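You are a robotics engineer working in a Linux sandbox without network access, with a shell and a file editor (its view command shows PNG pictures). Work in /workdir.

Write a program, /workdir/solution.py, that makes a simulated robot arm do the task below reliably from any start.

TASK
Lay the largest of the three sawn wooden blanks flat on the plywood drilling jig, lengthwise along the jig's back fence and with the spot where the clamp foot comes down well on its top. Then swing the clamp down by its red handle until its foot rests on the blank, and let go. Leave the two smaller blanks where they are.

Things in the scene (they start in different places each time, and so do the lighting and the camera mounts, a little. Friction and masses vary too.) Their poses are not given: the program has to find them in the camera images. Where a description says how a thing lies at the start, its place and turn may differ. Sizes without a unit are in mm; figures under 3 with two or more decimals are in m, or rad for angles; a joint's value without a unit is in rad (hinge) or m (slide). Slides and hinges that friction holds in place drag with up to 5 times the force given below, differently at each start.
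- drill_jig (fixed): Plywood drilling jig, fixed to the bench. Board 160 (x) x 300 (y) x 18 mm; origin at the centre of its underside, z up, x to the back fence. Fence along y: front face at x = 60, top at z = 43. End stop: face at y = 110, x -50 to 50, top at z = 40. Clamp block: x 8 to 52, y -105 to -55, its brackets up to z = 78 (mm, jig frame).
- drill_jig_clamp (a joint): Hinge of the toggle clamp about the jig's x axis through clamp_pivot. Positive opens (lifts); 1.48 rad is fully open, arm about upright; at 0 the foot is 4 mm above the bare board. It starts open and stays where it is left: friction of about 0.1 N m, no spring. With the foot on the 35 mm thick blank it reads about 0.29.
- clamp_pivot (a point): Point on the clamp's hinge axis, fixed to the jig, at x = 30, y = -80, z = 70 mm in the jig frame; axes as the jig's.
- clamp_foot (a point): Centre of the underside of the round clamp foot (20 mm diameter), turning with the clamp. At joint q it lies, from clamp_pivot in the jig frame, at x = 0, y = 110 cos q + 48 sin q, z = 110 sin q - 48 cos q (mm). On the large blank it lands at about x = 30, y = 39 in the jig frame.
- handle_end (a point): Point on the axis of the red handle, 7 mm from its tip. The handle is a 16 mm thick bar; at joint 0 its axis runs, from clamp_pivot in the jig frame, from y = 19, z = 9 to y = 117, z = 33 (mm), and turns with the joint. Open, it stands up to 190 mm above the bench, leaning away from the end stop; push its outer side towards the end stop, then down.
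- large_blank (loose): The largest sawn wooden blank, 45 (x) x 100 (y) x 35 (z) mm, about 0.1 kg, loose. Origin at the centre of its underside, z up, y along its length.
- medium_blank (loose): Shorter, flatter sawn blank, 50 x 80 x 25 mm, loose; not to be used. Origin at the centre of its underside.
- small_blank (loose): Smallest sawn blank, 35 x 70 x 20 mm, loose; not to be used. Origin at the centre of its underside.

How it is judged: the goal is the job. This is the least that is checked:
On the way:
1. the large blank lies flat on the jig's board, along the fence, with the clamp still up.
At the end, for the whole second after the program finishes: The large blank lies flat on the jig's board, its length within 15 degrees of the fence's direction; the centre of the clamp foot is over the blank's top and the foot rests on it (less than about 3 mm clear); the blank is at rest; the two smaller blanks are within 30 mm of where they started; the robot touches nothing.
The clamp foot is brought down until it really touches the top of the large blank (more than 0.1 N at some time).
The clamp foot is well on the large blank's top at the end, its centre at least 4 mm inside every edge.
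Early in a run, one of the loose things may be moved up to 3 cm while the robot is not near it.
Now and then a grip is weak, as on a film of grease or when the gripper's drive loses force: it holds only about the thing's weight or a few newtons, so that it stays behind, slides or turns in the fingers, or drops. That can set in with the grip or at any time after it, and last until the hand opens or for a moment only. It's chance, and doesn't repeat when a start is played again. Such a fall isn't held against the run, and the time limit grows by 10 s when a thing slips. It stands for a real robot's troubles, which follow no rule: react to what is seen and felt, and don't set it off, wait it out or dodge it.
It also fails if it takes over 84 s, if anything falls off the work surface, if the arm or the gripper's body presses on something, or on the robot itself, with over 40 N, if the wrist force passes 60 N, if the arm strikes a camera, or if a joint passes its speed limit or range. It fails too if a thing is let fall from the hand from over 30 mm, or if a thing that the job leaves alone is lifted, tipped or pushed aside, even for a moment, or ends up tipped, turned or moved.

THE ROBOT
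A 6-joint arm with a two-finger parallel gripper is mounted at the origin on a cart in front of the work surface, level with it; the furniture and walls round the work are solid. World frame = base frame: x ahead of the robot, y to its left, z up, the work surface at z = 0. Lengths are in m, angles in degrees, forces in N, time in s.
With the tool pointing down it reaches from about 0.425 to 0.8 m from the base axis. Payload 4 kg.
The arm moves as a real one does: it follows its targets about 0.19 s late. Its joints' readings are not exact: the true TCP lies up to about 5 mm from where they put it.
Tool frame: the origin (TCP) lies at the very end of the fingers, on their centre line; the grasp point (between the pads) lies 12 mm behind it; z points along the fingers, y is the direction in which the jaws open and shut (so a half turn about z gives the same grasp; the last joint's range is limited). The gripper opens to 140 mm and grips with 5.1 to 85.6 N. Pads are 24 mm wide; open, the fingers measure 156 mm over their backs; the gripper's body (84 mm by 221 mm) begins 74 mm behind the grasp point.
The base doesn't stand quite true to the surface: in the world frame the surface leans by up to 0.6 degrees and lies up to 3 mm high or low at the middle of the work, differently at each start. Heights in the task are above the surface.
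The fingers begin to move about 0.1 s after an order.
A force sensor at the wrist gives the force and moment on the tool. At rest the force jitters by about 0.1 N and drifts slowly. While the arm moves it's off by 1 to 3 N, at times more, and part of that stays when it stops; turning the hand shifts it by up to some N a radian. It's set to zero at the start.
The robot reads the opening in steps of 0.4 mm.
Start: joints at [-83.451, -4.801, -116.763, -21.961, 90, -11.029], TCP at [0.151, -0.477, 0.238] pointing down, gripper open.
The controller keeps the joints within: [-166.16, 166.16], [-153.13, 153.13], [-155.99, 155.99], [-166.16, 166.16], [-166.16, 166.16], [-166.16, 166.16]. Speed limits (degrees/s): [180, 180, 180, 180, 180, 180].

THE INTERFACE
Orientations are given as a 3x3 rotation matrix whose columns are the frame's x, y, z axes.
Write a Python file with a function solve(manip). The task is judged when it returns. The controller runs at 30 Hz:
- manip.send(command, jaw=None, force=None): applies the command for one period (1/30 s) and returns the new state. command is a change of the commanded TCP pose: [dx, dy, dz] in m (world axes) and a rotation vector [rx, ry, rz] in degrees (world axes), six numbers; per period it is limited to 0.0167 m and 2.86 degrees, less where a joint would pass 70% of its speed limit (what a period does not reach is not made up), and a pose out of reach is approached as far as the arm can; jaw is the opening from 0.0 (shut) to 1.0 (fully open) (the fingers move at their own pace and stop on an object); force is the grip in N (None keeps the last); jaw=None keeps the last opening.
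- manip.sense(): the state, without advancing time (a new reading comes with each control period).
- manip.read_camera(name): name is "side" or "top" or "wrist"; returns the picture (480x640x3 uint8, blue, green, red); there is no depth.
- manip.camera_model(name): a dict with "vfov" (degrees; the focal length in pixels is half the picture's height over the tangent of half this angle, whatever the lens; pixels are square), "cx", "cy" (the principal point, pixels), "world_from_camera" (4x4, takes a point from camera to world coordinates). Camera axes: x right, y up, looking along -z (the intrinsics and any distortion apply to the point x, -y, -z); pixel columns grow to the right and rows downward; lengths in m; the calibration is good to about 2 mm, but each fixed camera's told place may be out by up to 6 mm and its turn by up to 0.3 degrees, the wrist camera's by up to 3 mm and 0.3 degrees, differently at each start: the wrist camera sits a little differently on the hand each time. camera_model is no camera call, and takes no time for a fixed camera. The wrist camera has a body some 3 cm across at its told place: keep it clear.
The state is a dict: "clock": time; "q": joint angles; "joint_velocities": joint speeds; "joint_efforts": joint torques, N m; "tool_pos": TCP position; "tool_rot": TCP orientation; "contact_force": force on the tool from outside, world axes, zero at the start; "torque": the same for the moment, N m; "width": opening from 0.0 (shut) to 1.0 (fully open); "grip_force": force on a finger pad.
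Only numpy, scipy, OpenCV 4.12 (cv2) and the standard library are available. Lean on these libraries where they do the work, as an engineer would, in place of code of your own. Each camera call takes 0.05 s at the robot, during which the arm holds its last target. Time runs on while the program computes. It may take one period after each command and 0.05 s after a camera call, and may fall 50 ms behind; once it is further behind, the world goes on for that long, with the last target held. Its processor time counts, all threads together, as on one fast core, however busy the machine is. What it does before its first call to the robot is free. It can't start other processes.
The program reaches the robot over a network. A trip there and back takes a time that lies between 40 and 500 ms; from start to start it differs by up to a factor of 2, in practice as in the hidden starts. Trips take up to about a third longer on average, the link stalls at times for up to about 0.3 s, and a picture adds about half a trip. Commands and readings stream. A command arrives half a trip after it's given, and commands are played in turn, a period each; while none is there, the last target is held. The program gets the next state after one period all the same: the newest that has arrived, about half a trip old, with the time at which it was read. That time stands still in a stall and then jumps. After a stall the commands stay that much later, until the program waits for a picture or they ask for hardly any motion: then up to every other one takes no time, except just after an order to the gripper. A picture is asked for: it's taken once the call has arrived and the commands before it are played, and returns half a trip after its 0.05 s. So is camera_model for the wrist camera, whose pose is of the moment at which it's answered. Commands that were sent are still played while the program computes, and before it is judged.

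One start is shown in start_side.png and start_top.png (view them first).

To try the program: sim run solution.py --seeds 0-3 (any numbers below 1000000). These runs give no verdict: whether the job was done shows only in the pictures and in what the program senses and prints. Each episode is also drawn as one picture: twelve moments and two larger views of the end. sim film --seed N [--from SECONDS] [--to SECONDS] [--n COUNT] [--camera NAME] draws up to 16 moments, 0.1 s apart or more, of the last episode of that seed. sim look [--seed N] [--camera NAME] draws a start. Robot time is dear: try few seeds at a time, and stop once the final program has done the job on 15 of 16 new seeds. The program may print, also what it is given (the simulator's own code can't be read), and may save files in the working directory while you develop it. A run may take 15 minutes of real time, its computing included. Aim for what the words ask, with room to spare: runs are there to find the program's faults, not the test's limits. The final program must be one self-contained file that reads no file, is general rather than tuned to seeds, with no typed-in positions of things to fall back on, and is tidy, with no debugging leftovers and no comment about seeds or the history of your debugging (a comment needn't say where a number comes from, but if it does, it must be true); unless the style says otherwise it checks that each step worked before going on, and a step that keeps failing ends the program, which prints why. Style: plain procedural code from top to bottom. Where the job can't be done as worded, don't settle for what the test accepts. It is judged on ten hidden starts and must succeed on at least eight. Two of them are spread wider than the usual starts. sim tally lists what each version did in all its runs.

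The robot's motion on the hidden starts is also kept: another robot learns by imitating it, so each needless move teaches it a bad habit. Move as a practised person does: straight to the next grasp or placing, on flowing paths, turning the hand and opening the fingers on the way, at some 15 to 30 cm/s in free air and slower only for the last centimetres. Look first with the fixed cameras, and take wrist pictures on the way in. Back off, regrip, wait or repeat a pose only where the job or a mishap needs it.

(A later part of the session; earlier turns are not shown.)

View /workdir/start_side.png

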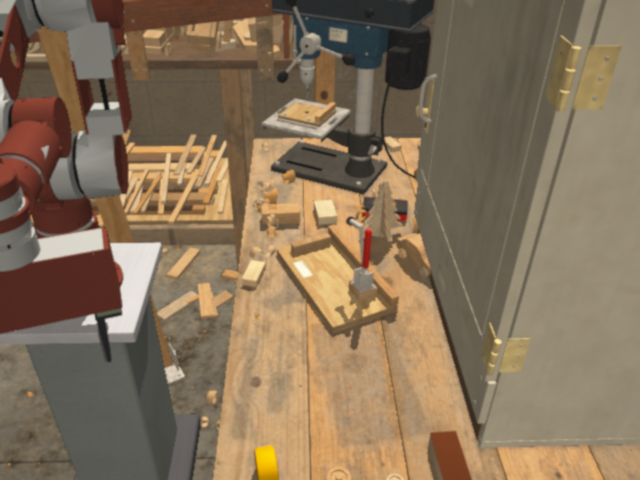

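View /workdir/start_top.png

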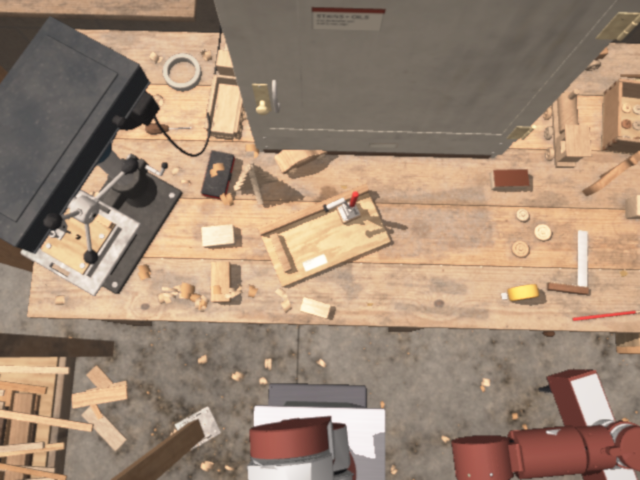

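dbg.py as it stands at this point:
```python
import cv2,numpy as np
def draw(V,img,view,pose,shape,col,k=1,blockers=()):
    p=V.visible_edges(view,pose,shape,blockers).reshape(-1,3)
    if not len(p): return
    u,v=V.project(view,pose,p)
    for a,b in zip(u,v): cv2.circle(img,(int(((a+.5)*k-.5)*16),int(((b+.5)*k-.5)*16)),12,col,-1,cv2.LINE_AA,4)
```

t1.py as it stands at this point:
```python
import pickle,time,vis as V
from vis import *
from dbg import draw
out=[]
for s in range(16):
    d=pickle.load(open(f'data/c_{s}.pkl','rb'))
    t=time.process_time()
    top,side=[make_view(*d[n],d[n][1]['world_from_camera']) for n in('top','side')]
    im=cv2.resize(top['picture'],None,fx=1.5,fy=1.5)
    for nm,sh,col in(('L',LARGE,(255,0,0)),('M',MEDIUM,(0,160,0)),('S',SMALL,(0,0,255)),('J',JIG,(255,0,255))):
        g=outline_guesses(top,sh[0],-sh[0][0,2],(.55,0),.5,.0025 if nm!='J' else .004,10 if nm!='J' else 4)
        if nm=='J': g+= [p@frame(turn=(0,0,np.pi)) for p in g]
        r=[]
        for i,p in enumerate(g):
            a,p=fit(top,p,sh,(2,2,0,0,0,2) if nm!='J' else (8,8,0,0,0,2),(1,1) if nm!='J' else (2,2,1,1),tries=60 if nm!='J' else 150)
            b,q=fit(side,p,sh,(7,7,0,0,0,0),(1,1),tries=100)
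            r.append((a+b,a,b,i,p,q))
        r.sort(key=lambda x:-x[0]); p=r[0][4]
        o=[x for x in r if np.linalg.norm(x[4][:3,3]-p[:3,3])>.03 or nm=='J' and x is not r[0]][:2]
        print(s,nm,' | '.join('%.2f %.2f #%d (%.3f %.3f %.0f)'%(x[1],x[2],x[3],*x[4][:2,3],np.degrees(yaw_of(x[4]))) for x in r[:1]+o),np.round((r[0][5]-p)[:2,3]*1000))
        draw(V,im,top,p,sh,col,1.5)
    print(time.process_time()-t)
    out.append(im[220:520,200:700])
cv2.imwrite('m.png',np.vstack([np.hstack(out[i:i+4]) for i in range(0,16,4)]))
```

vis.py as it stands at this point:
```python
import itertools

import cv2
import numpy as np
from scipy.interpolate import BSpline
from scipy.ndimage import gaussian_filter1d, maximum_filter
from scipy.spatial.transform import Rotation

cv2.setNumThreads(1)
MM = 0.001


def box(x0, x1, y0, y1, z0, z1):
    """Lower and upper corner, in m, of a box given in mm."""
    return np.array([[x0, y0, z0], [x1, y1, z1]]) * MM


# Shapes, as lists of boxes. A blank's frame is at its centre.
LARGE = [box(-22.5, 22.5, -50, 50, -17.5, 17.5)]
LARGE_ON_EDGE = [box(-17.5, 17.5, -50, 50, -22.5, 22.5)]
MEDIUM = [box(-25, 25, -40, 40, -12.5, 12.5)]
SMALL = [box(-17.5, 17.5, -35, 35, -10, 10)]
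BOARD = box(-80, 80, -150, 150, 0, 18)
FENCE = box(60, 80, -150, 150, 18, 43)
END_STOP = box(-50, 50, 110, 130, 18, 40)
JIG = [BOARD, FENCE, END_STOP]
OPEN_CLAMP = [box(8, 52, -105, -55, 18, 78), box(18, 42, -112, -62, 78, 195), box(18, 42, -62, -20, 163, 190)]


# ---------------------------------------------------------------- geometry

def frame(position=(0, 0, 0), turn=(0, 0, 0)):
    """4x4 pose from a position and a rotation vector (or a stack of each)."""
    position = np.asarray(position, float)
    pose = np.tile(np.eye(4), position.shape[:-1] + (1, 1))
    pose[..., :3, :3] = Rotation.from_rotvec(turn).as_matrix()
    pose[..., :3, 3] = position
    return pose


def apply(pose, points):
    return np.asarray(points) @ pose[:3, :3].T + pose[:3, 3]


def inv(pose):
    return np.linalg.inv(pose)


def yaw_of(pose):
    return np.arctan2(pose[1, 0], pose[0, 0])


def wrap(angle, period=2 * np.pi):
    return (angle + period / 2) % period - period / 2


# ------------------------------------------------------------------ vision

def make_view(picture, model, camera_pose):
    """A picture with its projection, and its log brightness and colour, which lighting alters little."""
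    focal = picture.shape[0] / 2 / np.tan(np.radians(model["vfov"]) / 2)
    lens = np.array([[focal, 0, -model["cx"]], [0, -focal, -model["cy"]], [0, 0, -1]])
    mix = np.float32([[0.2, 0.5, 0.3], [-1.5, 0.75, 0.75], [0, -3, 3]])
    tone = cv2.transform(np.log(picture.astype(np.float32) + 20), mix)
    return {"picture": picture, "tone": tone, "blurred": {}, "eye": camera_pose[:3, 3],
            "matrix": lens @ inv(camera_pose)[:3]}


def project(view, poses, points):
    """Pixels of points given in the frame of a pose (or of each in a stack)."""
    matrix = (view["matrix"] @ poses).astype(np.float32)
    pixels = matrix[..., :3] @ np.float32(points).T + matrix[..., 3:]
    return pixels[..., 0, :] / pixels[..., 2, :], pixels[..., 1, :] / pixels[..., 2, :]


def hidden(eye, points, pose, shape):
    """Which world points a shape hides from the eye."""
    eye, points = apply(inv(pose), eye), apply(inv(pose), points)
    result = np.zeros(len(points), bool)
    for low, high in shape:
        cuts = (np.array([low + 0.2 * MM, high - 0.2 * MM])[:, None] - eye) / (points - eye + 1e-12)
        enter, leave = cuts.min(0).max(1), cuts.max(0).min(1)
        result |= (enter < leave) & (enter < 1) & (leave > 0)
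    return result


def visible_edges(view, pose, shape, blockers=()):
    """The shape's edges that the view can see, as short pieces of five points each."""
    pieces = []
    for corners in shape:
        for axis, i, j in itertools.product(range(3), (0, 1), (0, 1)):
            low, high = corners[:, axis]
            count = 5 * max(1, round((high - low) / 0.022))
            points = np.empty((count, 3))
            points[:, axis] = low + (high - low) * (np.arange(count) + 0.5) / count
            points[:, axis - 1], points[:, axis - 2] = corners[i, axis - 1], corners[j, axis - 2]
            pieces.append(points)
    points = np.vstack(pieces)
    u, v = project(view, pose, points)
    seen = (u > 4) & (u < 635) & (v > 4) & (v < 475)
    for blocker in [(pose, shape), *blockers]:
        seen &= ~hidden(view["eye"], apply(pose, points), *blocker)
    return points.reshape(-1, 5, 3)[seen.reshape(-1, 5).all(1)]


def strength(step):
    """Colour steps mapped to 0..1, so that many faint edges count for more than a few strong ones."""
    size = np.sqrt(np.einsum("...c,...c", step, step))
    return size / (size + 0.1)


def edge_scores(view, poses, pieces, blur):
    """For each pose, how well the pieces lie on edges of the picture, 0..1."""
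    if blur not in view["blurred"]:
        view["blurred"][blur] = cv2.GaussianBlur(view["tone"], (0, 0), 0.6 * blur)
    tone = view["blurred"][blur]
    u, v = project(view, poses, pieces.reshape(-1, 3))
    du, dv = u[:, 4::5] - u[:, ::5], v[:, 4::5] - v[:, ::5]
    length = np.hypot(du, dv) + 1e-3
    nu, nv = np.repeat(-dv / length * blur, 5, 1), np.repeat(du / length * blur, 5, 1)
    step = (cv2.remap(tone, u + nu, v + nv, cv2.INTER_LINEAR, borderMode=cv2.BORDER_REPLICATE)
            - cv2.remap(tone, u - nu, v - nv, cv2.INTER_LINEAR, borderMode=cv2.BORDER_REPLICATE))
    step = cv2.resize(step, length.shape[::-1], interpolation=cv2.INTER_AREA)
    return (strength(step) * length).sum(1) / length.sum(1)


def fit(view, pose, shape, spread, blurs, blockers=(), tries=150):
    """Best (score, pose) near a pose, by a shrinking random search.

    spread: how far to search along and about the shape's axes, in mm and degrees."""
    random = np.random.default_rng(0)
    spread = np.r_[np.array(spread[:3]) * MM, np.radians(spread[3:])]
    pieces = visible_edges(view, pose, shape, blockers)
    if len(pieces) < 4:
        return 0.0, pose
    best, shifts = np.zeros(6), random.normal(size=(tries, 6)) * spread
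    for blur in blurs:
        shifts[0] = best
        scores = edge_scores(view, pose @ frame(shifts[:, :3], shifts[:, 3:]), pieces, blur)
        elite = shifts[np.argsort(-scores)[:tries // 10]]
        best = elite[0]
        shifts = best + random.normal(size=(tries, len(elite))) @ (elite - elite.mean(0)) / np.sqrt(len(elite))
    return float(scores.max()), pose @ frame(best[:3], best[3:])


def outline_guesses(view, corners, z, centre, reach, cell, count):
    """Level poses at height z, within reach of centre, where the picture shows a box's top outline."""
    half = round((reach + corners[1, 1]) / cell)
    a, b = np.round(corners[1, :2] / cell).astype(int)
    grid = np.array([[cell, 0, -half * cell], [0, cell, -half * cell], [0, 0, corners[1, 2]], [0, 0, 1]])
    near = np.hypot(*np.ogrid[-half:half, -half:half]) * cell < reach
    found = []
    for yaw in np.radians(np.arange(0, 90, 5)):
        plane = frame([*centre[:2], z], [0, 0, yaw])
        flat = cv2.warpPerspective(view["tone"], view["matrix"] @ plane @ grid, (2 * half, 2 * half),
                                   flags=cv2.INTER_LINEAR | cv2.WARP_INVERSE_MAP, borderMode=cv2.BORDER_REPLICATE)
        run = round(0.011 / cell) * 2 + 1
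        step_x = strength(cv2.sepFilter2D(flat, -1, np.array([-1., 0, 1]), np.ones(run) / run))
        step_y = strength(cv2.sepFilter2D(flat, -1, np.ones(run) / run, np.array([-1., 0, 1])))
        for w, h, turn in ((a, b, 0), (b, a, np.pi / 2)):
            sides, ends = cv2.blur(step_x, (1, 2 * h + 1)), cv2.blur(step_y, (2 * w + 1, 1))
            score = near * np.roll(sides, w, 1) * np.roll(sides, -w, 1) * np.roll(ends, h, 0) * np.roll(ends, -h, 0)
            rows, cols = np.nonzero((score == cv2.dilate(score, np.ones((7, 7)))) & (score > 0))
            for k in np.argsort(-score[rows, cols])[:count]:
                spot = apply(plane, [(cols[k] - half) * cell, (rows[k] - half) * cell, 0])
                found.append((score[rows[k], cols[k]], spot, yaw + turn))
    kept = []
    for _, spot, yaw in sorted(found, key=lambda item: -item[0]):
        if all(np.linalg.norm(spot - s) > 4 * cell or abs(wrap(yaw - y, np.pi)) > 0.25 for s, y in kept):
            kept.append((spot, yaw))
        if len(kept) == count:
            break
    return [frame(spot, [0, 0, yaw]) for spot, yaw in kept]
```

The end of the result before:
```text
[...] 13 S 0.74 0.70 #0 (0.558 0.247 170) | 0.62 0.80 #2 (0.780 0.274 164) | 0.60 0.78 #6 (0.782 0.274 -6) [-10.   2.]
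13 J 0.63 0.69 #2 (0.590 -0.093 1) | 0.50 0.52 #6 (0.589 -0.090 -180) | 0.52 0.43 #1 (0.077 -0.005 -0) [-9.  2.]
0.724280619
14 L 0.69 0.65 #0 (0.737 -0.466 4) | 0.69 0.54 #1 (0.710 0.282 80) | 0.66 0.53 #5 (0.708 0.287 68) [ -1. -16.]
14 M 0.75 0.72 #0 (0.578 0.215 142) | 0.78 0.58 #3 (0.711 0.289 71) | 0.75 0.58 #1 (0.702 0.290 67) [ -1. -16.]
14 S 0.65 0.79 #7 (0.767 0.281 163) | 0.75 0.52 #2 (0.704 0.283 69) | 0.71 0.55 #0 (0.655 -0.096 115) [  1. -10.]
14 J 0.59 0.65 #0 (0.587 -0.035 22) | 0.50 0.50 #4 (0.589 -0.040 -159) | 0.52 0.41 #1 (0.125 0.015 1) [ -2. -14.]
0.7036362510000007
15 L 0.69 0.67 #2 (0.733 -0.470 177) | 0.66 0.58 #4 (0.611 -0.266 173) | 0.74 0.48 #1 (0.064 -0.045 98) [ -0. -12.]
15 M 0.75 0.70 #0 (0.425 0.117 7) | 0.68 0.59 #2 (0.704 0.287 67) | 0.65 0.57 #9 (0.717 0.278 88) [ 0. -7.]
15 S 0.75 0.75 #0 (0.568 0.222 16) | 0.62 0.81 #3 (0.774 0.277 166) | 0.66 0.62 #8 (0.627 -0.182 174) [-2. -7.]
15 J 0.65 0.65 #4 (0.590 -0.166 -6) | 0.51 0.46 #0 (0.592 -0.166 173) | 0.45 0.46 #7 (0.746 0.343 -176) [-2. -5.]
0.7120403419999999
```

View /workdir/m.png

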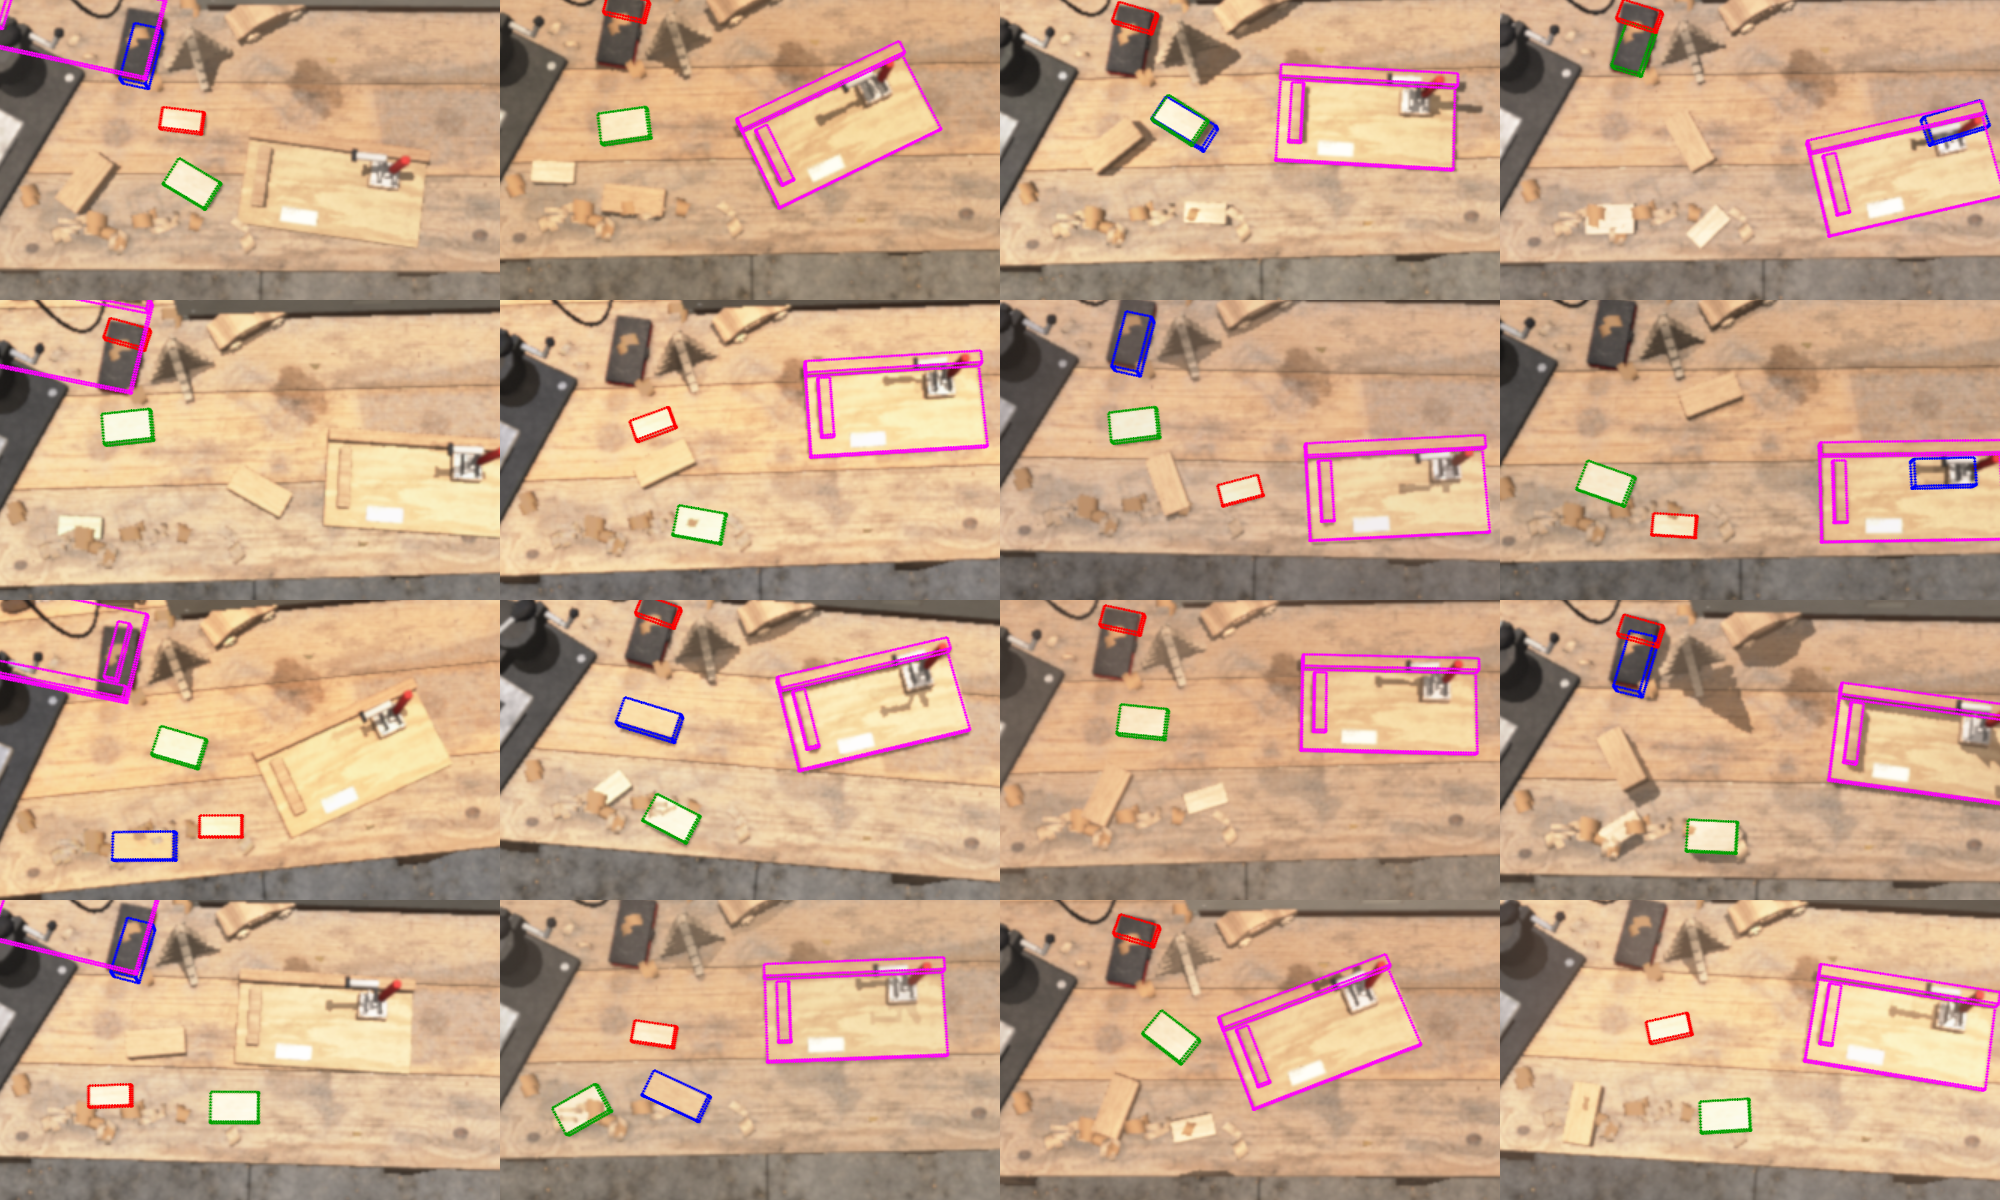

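```bash
cd /workdir; cat > gt.py <<'E'
import numpy as np
G=[(108,223),(160,258),(138,193),(207,194),(277,229),(184,207),(193,241),(242,152),(163,273),(157,176),(141,242),(145,203),(178,194),(189,249),(140,245),(111,269)]
GT=[np.array([.9-.0018*v,.55-.0018*u,.02]) for u,v in G]
E
cat > t2.py <<'E'
import pickle
from vis import *
from gt import GT
np.set_printoptions(precision=2,suppress=True)
out=[]
for s in range(16):
    d=pickle.load(open(f'data/c_{s}.pkl','rb'))
    top,side=[make_view(*d[n],d[n][1]['world_from_camera']) for n in('top','side')]
    g=np.array([(x,y,0) for x in np.arange(.42,.75,.01) for y in np.arange(-.4,.4,.01)])
    def col(vw,P,k='tone'):
        u,v=project(vw,np.eye(4),P);return vw[k][np.round(v).astype(int).clip(0,479),np.round(u).astype(int)]
    b=np.median(col(top,g),0)
    P=GT[s]+np.random.uniform(-.012,.012,(50,3))*[1,1,0]
    print(s,b,np.median(col(top,P),0)-b,np.median(col(top,P,'picture'),0))
    if s in(0,4,5,13): out.append(np.hstack([cv2.resize(np.clip(128+(top['tone'][130:340,130:450,c]-b[c])*300,0,255).astype(np.uint8),None,fx=1.8,fy=1.8) for c in range(3)]))
cv2.imwrite('m.png',np.vstack(out))
E
python3 t2.py
```

View /workdir/m.png

```text
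0 [5.3  0.43 0.52] [0.08 0.06 0.01] [149. 196. 237.]
1 [5.28 0.5  0.58] [0.06 0.07 0.03] [137.  188.5 236. ]
2 [5.35 0.43 0.48] [0.05 0.07 0.  ] [154. 204. 243.]
3 [5.31 0.42 0.52] [ 0.09  0.05 -0.04] [155. 201. 240.]
4 [5.39 0.43 0.44] [ 0.07  0.04 -0.1 ] [166.5 220.  249. ]
5 [5.4  0.45 0.46] [ 0.07  0.03 -0.13] [166. 222. 251.]
6 [5.29 0.41 0.53] [ 0.09  0.05 -0.02] [153. 196. 237.]
7 [5.26 0.44 0.54] [0.11 0.06 0.01] [147. 192. 234.]
8 [5.37 0.5  0.53] [ 0.05  0.04 -0.07] [152.  210.  248.5]
9 [5.39 0.41 0.44] [ 0.08  0.05 -0.09] [167. 220. 249.]
10 [5.28 0.47 0.59] [ 0.08  0.05 -0.02] [145.5 193.  238. ]
11 [5.28 0.44 0.54] [0.08 0.06 0.02] [147. 192. 235.]
12 [5.37 0.38 0.43] [ 0.09  0.05 -0.08] [169. 219. 248.]
13 [5.3  0.41 0.48] [0.08 0.07 0.02] [152.  197.5 236. ]
14 [5.28 0.45 0.56] [ 0.1   0.06 -0.02] [149.  196.5 239.5]
15 [5.41 0.42 0.42] [ 0.06  0.03 -0.09] [170. 222. 250.]
```

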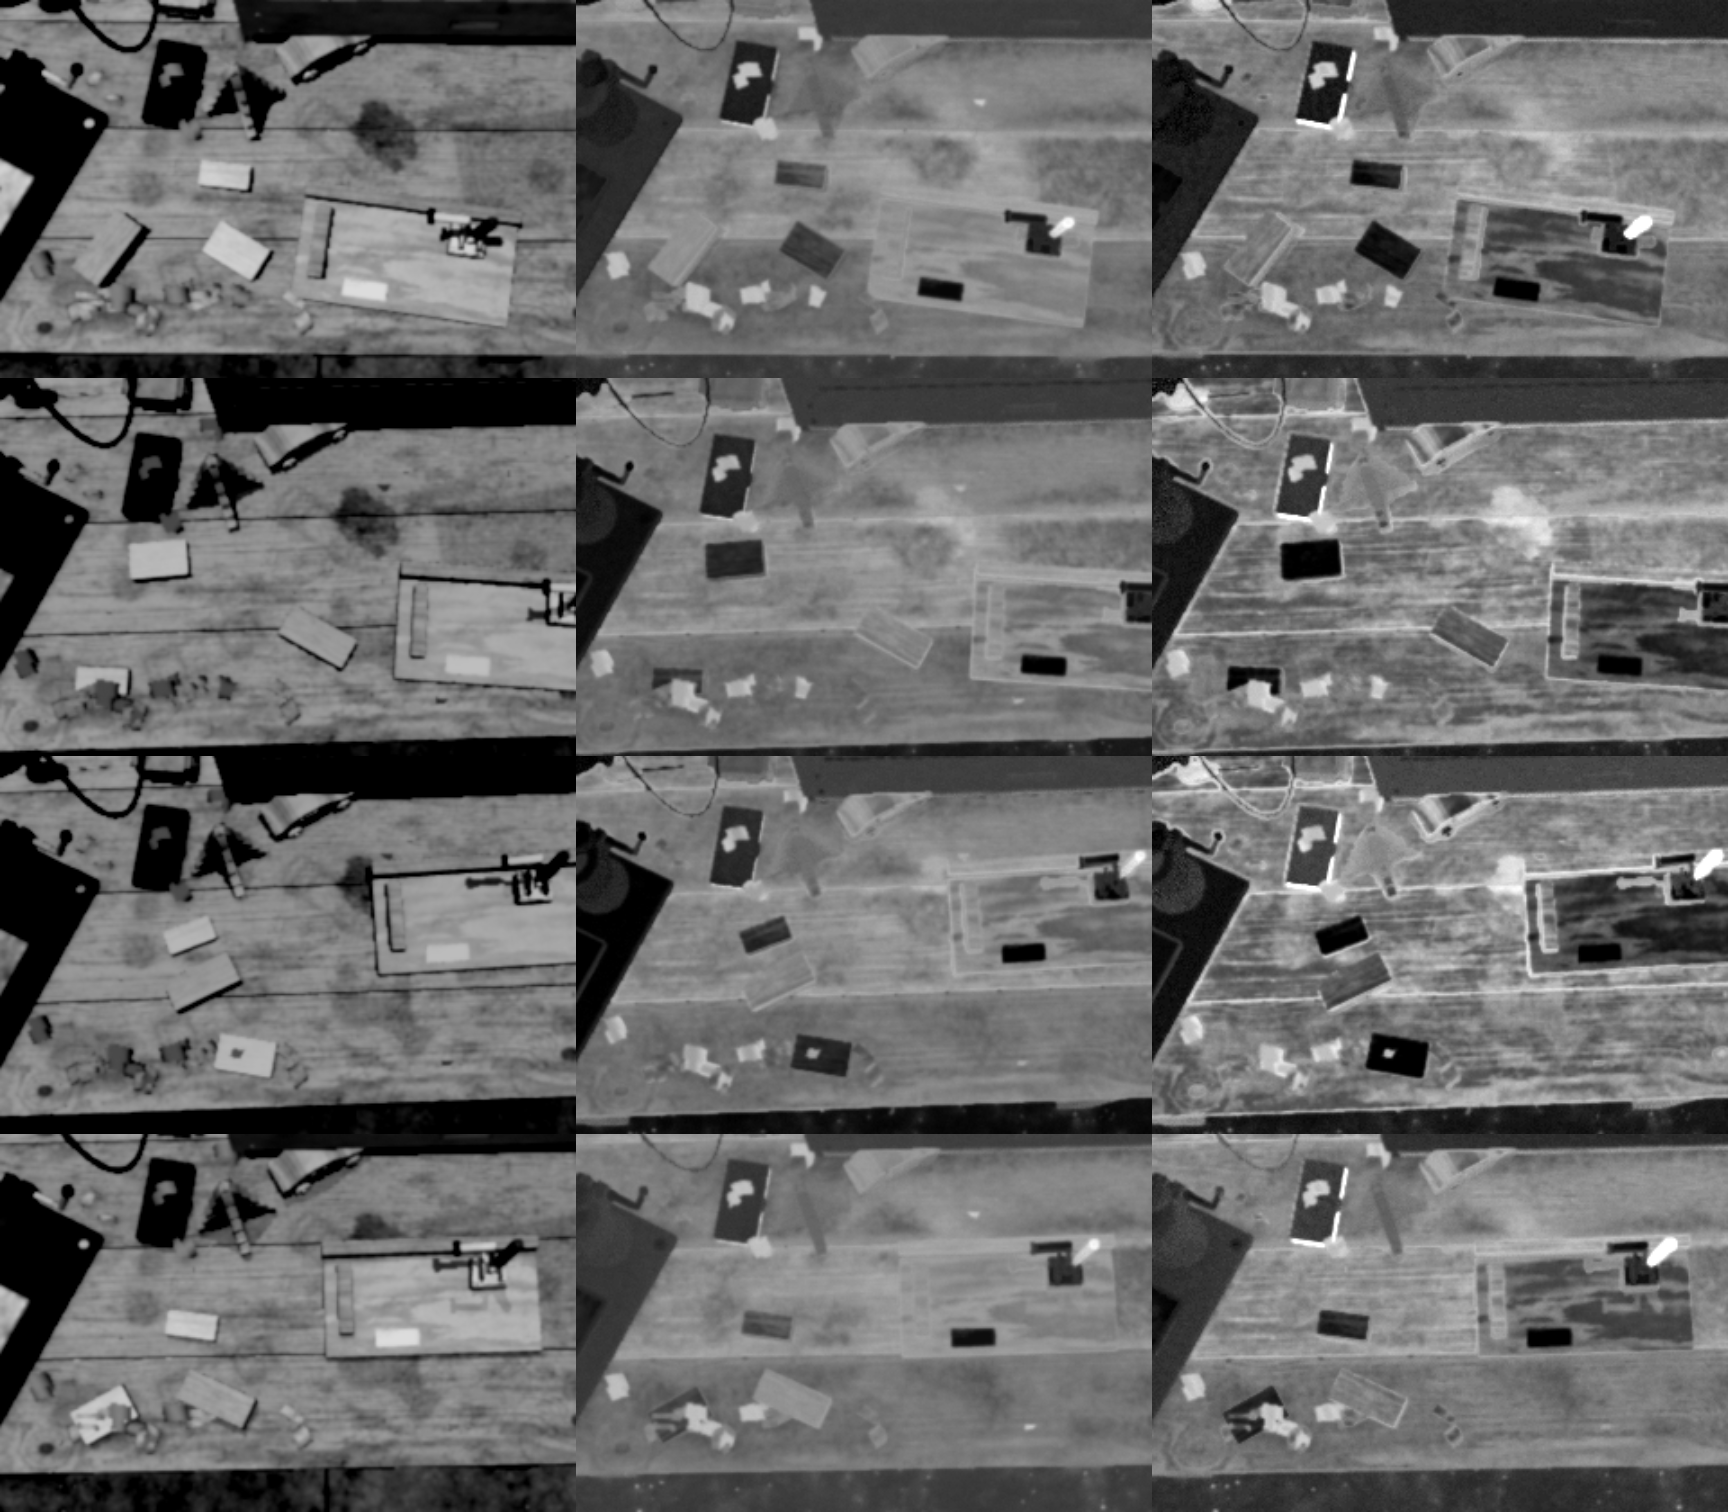

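```bash
cd /workdir; python3 - <<'E'
s=open('vis.py').read()
s=s.replace("[-1.5, 0.75, 0.75], [0, -3, 3]","[-2, 1, 1], [0, -2, 2]")
s=s.replace("END_STOP = box(-50, 50, 110, 130, 18, 40)","END_STOP = box(-50, 50, 110, 130, 18, 40)")
s=s.replace('''    return {"picture": picture, "tone": tone, "blurred": {}, "eye": camera_pose[:3, 3],
            "matrix": lens @ inv(camera_pose)[:3]}''','''    light, warmth, redness = cv2.split(tone)
    wood_light, wood_warmth, _ = np.median(tone[::4, ::4][warmth[::4, ::4] > 0.35], axis=0)
    return {"matrix": lens @ inv(camera_pose)[:3], "eye": camera_pose[:3, 3], "tone": tone, "blurred": {},
            "tan": ramp(warmth - wood_warmth, -0.08, 0.04) * ramp(redness, 1.2, 0.9),
            "pale": ramp(warmth - wood_warmth, 0, -0.1) * ramp(light - wood_light, -0.5, 0.1),
            "red": ramp(redness, 1.0, 1.6)}


def sample(view, layer, poses, points):
    """Mean of one of the view's colour layers at the points, for each pose."""
    return cv2.remap(view[layer], *project(view, poses, points), cv2.INTER_LINEAR).mean(1)''')
s=s.replace('''# ------------------------------------------------------------------ vision
''','''def ramp(value, zero_at, one_at):
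    return np.clip((value - zero_at) / (one_at - zero_at), 0, 1)


def clamp_frame(angle):
    """The clamp's pose in the jig's frame."""
    return frame(PIVOT, [angle, 0, 0])


# ------------------------------------------------------------------ vision
''')
s=s.replace('''

# ---------------------------------------------------------------- geometry''','''PIVOT = np.array([30, -80, 70]) * MM
HANDLE = np.array([[0, 19, 9], [0, 117, 33]]) * MM
FOOT = np.array([0, 110, -48]) * MM
CLAMP_OPEN, CLAMP_SHUT = 1.48, 0.29


# ---------------------------------------------------------------- geometry''')
a=s.index('def strength');b=s.index('def fit')
s=s[:a]+'''def size_of(step):
    return np.sqrt(cv2.transform(step * step, np.ones((1, 3))))


def strength(step, roughness):
    """0..1: how far a colour step across a line stands out from the colour's changes along it."""
    size = size_of(step)
    return size / (size + roughness + 0.05)


def edge_scores(view, poses, pieces, blur):
    """For each pose, how well the pieces lie on edges of the picture, 0..1."""
    if blur not in view["blurred"]:
        view["blurred"][blur] = cv2.GaussianBlur(view["tone"], (0, 0), 0.6 * blur)
    u, v = project(view, poses, pieces.reshape(-1, 3))
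    du, dv = u[:, 4::5] - u[:, ::5], v[:, 4::5] - v[:, ::5]
    length = np.hypot(du, dv) + 1e-3
    du, dv = np.repeat(du / length * blur, 5, 1), np.repeat(dv / length * blur, 5, 1)
    left, right, ahead, behind = (cv2.remap(view["blurred"][blur], u + a, v + b, cv2.INTER_LINEAR, None, cv2.BORDER_REPLICATE)
                                  for a, b in ((dv, -du), (-dv, du), (du, dv), (-du, -dv)))
    step, roughness = (cv2.resize(values, length.shape[::-1], interpolation=cv2.INTER_AREA)
                       for values in (left - right, size_of(ahead - behind)))
    return (strength(step, roughness) * length).sum(1) / length.sum(1)


def top_colour(view, pose, shape, layer):
    """Share of a blank's top that has a layer's colour."""
    x, y, z = shape[0][1]
    points = list(itertools.product(np.linspace(-x, x, 7)[1:-1], np.linspace(-y, y, 12)[1:-1], [z]))
    return float(sample(view, layer, pose[None], points)[0])


'''+s[b:]
s=s.replace("def outline_guesses(view, corners, z,","def outline_guesses(view, corners, layer, z,")
a=s.index('        flat = cv2.warp');b=s.index('            rows, cols')
s=s[:a]+'''        flat, colour = (cv2.warpPerspective(view[name], view["matrix"] @ plane @ grid, (2 * half, 2 * half), None,
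                                            cv2.INTER_LINEAR | cv2.WARP_INVERSE_MAP, cv2.BORDER_REPLICATE)
                        for name in ("tone", layer))
        run = round(0.011 / cell) * 2 + 1
        step_x, step_y = cv2.Sobel(flat, -1, 1, 0, ksize=1), cv2.Sobel(flat, -1, 0, 1, ksize=1)
        edge_x = strength(cv2.blur(step_x, (1, run)), cv2.blur(size_of(step_y), (1, run)))
        edge_y = strength(cv2.blur(step_y, (run, 1)), cv2.blur(size_of(step_x), (run, 1)))
        for w, h, turn in ((a, b, 0), (b, a, np.pi / 2)):
            sides, ends = cv2.blur(edge_x, (1, 2 * h + 1)), cv2.blur(edge_y, (2 * w + 1, 1))
            score = np.roll(sides, w, 1) * np.roll(sides, -w, 1) * np.roll(ends, h, 0) * np.roll(ends, -h, 0)
            score *= near * cv2.blur(colour, (2 * w - 1, 2 * h - 1)) ** 2
'''+s[b:]
s+='''

def find_jig(top, side):
    """The jig's pose: its upright red handle gives the place, its edges the turn."""
    spots = np.array(list(itertools.product(np.arange(0.35, 0.85, 0.005), np.arange(-0.6, 0.6, 0.005), [0])))
    post = np.linspace([0, 0, 0.10], [0, 0, 0.185], 8)
    poses = frame(spots)
    redness = sample(top, "red", poses, post) * (0.3 + sample(side, "red", poses, post))
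    if redness.max() < 0.15:
        return None
    handle = apply(clamp_frame(CLAMP_OPEN), HANDLE.mean(0)) * [1, 1, 0]
    guesses = [frame(spots[redness.argmax()], [0, 0, yaw]) @ frame(-handle) for yaw in np.radians(np.arange(-90, 90, 6))]
    rough = sorted((fit(top, guess, JIG, (6, 6, 0, 0, 0, 2), (2, 2), tries=40) for guess in guesses), key=lambda item: -item[0])
    score, pose = max((fit(top, guess, JIG, (4, 4, 0, 0, 0, 2), (2, 1, 1), tries=80) for _, guess in rough[:3]), key=lambda item: item[0])
    print('jig %.2f red %.2f'%(score,redness.max()),np.round([r[0] for r in rough[:8]],2),np.round(apply(pose,handle)-spots[redness.argmax()],3))
    return pose
'''
open('vis.py','w').write(s)
E
cat > t1.py <<'E'
import pickle,time,vis as V
from vis import *
from dbg import draw
from gt import GT
out=[]
for s in range(16):
    d=pickle.load(open(f'data/c_{s}.pkl','rb'))
    t=time.process_time()
    top,side=[make_view(*d[n],d[n][1]['world_from_camera']) for n in('top','side')]
    im=cv2.resize(d['top'][0],None,fx=1.5,fy=1.5)
    j=find_jig(top,side); draw(V,im,top,j,JIG,(255,0,255),1.5);t1=time.process_time()-t
    sh=LARGE
    g=outline_guesses(top,sh[0],'tan',-sh[0][0,2],(.55,0),.52,.0025,20)
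    r=[]
    for i,p in enumerate(g):
        a,p=fit(top,p,sh,(2,2,0,0,0,2),(1,1),tries=60)
        b,q=fit(side,p,sh,(8,9,0,0,0,0),(2,1,1),tries=100)
        c=top_colour(top,p,sh,'tan')
        r.append(((a+b)*c**.5,a,b,c,i,p,q))
    r.sort(key=lambda x:-x[0]); p=r[0][5]
    o=[x for x in r if np.linalg.norm(x[5][:3,3]-p[:3,3])>.03][:2]
    print(s,np.linalg.norm(p[:3,3]-GT[s])<.015,' | '.join('%.2f=%.2f %.2f %.2f #%d (%.3f %.3f %.0f)'%(*x[:5],*x[5][:2,3],np.degrees(yaw_of(x[5]))) for x in r[:1]+o),np.round((r[0][6]-p)[:2,3]*1000),'%.2f %.2f'%(t1,time.process_time()-t))
    draw(V,im,top,p,sh,(255,0,0),1.5)
    out.append(im[220:520,200:700])
cv2.imwrite('m.png',np.vstack([np.hstack(out[i:i+4]) for i in range(0,16,4)]))
E
OMP_NUM_THREADS=1 python3 t1.py
```

View /workdir/m.png

```text
jig 0.60 red 1.26 [0.57 0.57 0.46 0.46 0.42 0.41 0.38 0.37] [ 0.005 -0.008  0.   ]
0 False 1.35=0.67 0.71 0.95 #0 (0.738 -0.477 3) | 1.30=0.65 0.65 1.00 #1 (0.496 0.359 54) | 1.13=0.52 0.61 1.00 #18 (0.496 0.352 46) [ -4. -12.] 0.22 0.68
jig 0.66 red 1.15 [0.64 0.63 0.49 0.46 0.39 0.39 0.39 0.39] [-0.    -0.007  0.   ]
1 True 1.28=0.63 0.65 1.00 #0 (0.438 0.261 173) | 1.23=0.69 0.65 0.84 #2 (0.729 -0.473 4) | 1.18=0.54 0.67 0.96 #6 (0.433 -0.492 6) [  7. -14.] 0.21 0.52
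jig 0.68 red 1.27 [0.66 0.62 0.58 0.46 0.44 0.39 0.37 0.36] [ 0.004 -0.005  0.   ]
2 False 1.41=0.67 0.85 0.86 #0 (0.740 -0.475 3) | 1.22=0.58 0.70 0.91 #1 (0.443 -0.504 9) | 1.20=0.57 0.71 0.88 #5 (0.440 -0.490 9) [  0. -12.] 0.13 0.43
jig 0.62 red 1.29 [0.64 0.61 0.57 0.44 0.44 0.38 0.38 0.36] [ 0.001 -0.     0.   ]
3 False 1.39=0.69 0.75 0.94 #0 (0.737 -0.481 4) | 1.19=0.55 0.63 1.00 #2 (0.548 0.178 119) | 1.11=0.55 0.70 0.79 #12 (0.447 -0.510 13) [  2. -13.] 0.13 0.43
jig 0.63 red 0.89 [0.63 0.6  0.5  0.45 0.41 0.4  0.39 0.38] [-0.004  0.006  0.   ]
4 False 1.40=0.71 0.85 0.81 #0 (0.727 -0.475 3) | 1.24=0.61 0.69 0.90 #1 (0.487 0.051 149) | 1.18=0.53 0.71 0.90 #3 (0.437 -0.503 13) [  8. -16.] 0.13 0.42
jig 0.65 red 1.29 [0.62 0.59 0.56 0.5  0.44 0.42 0.39 0.38] [ 0.002 -0.007  0.   ]
5 False 1.27=0.72 0.84 0.66 #0 (0.730 -0.475 4) | 1.22=0.57 0.69 0.94 #3 (0.441 -0.501 14) | 1.22=0.64 0.66 0.87 #2 (0.526 0.222 24) [  4. -18.] 0.13 0.43
jig 0.64 red 0.55 [0.64 0.61 0.57 0.46 0.41 0.39 0.37 0.37] [-0.004  0.001  0.   ]
6 False 1.48=0.67 0.81 0.99 #0 (0.740 -0.479 3) | 1.28=0.61 0.67 1.00 #1 (0.464 0.204 114) | 1.18=0.55 0.74 0.84 #8 (0.440 -0.509 11) [ 3. -7.] 0.13 0.42
jig 0.66 red 1.02 [0.64 0.6  0.59 0.48 0.44 0.39 0.37 0.37] [ 0.007 -0.011  0.   ]
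7 False 1.30=0.69 0.71 0.85 #0 (0.739 -0.475 4) | 1.28=0.66 0.62 1.00 #1 (0.620 0.117 22) | 1.18=0.51 0.75 0.87 #5 (0.440 -0.502 6) [-6. -3.] 0.13 0.42
jig 0.63 red 1.17 [0.61 0.58 0.54 0.44 0.42 0.4  0.39 0.39] [ 0.002 -0.007  0.   ]
8 False 1.22=0.55 0.69 0.97 #5 (0.445 -0.507 12) | 1.18=0.62 0.58 0.96 #0 (0.408 0.254 174) | 1.09=0.71 0.72 0.58 #1 (0.734 -0.480 3) [ 5. -8.] 0.14 0.43
jig 0.61 red 0.87 [0.61 0.57 0.54 0.47 0.47 0.41 0.39 0.39] [ 0.003 -0.011  0.   ]
9 False 1.32=0.68 0.78 0.81 #0 (0.741 -0.479 4) | 1.20=0.66 0.58 0.93 #1 (0.580 0.267 167) | 1.10=0.55 0.68 0.80 #3 (0.440 -0.505 12) [-9. -9.] 0.13 0.43
jig 0.64 red 1.25 [0.57 0.56 0.5  0.48 0.43 0.37 0.37 0.36] [-0.001 -0.013  0.   ]
10 False 1.39=0.69 0.82 0.85 #2 (0.734 -0.478 3) | 1.24=0.62 0.62 1.00 #1 (0.466 0.297 64) | 1.14=0.50 0.71 0.89 #18 (0.443 -0.502 5) [ 2. -5.] 0.13 0.44
jig 0.66 red 0.95 [0.67 0.63 0.63 0.51 0.45 0.44 0.41 0.39] [-0.005  0.004  0.   ]
11 False 1.31=0.63 0.77 0.88 #0 (0.728 -0.475 4) | 1.22=0.63 0.59 1.00 #1 (0.532 0.290 120) | 1.09=0.59 0.51 0.99 #2 (0.584 -0.090 84) [ 14. -12.] 0.14 0.47
jig 0.67 red 0.96 [0.65 0.62 0.51 0.49 0.41 0.4  0.39 0.39] [ 0.006 -0.004  0.   ]
12 False 1.50=0.72 0.85 0.91 #0 (0.736 -0.477 4) | 1.24=0.64 0.64 0.94 #2 (0.548 0.229 6) | 1.19=0.54 0.75 0.86 #8 (0.444 -0.501 10) [-2. -8.] 0.14 0.45
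jig 0.66 red 0.38 [0.63 0.57 0.55 0.44 0.44 0.41 0.38 0.36] [ 0.006 -0.007  0.   ]
13 False 1.32=0.66 0.70 0.95 #0 (0.740 -0.474 4) | 1.31=0.62 0.69 1.00 #1 (0.452 0.208 154) | 1.16=0.53 0.70 0.90 #5 (0.448 -0.504 14) [ -6. -17.] 0.13 0.44
jig 0.61 red 1.17 [0.62 0.61 0.51 0.47 0.41 0.39 0.39 0.37] [ 0.001 -0.002  0.   ]
14 False 1.39=0.68 0.81 0.87 #0 (0.737 -0.473 4) | 1.22=0.61 0.61 1.00 #1 (0.457 0.300 71) | 1.22=0.61 0.77 0.78 #2 (0.448 -0.501 10) [  0. -18.] 0.13 0.42
jig 0.65 red 0.45 [0.64 0.6  0.58 0.44 0.44 0.39 0.38 0.38] [-0.    -0.004  0.   ]
15 False 1.42=0.72 0.71 0.98 #0 (0.734 -0.471 3) | 1.23=0.66 0.67 0.85 #1 (0.411 0.349 84) | 1.13=0.51 0.71 0.86 #9 (0.445 -0.500 8) [ -1. -12.] 0.13 0.43
```

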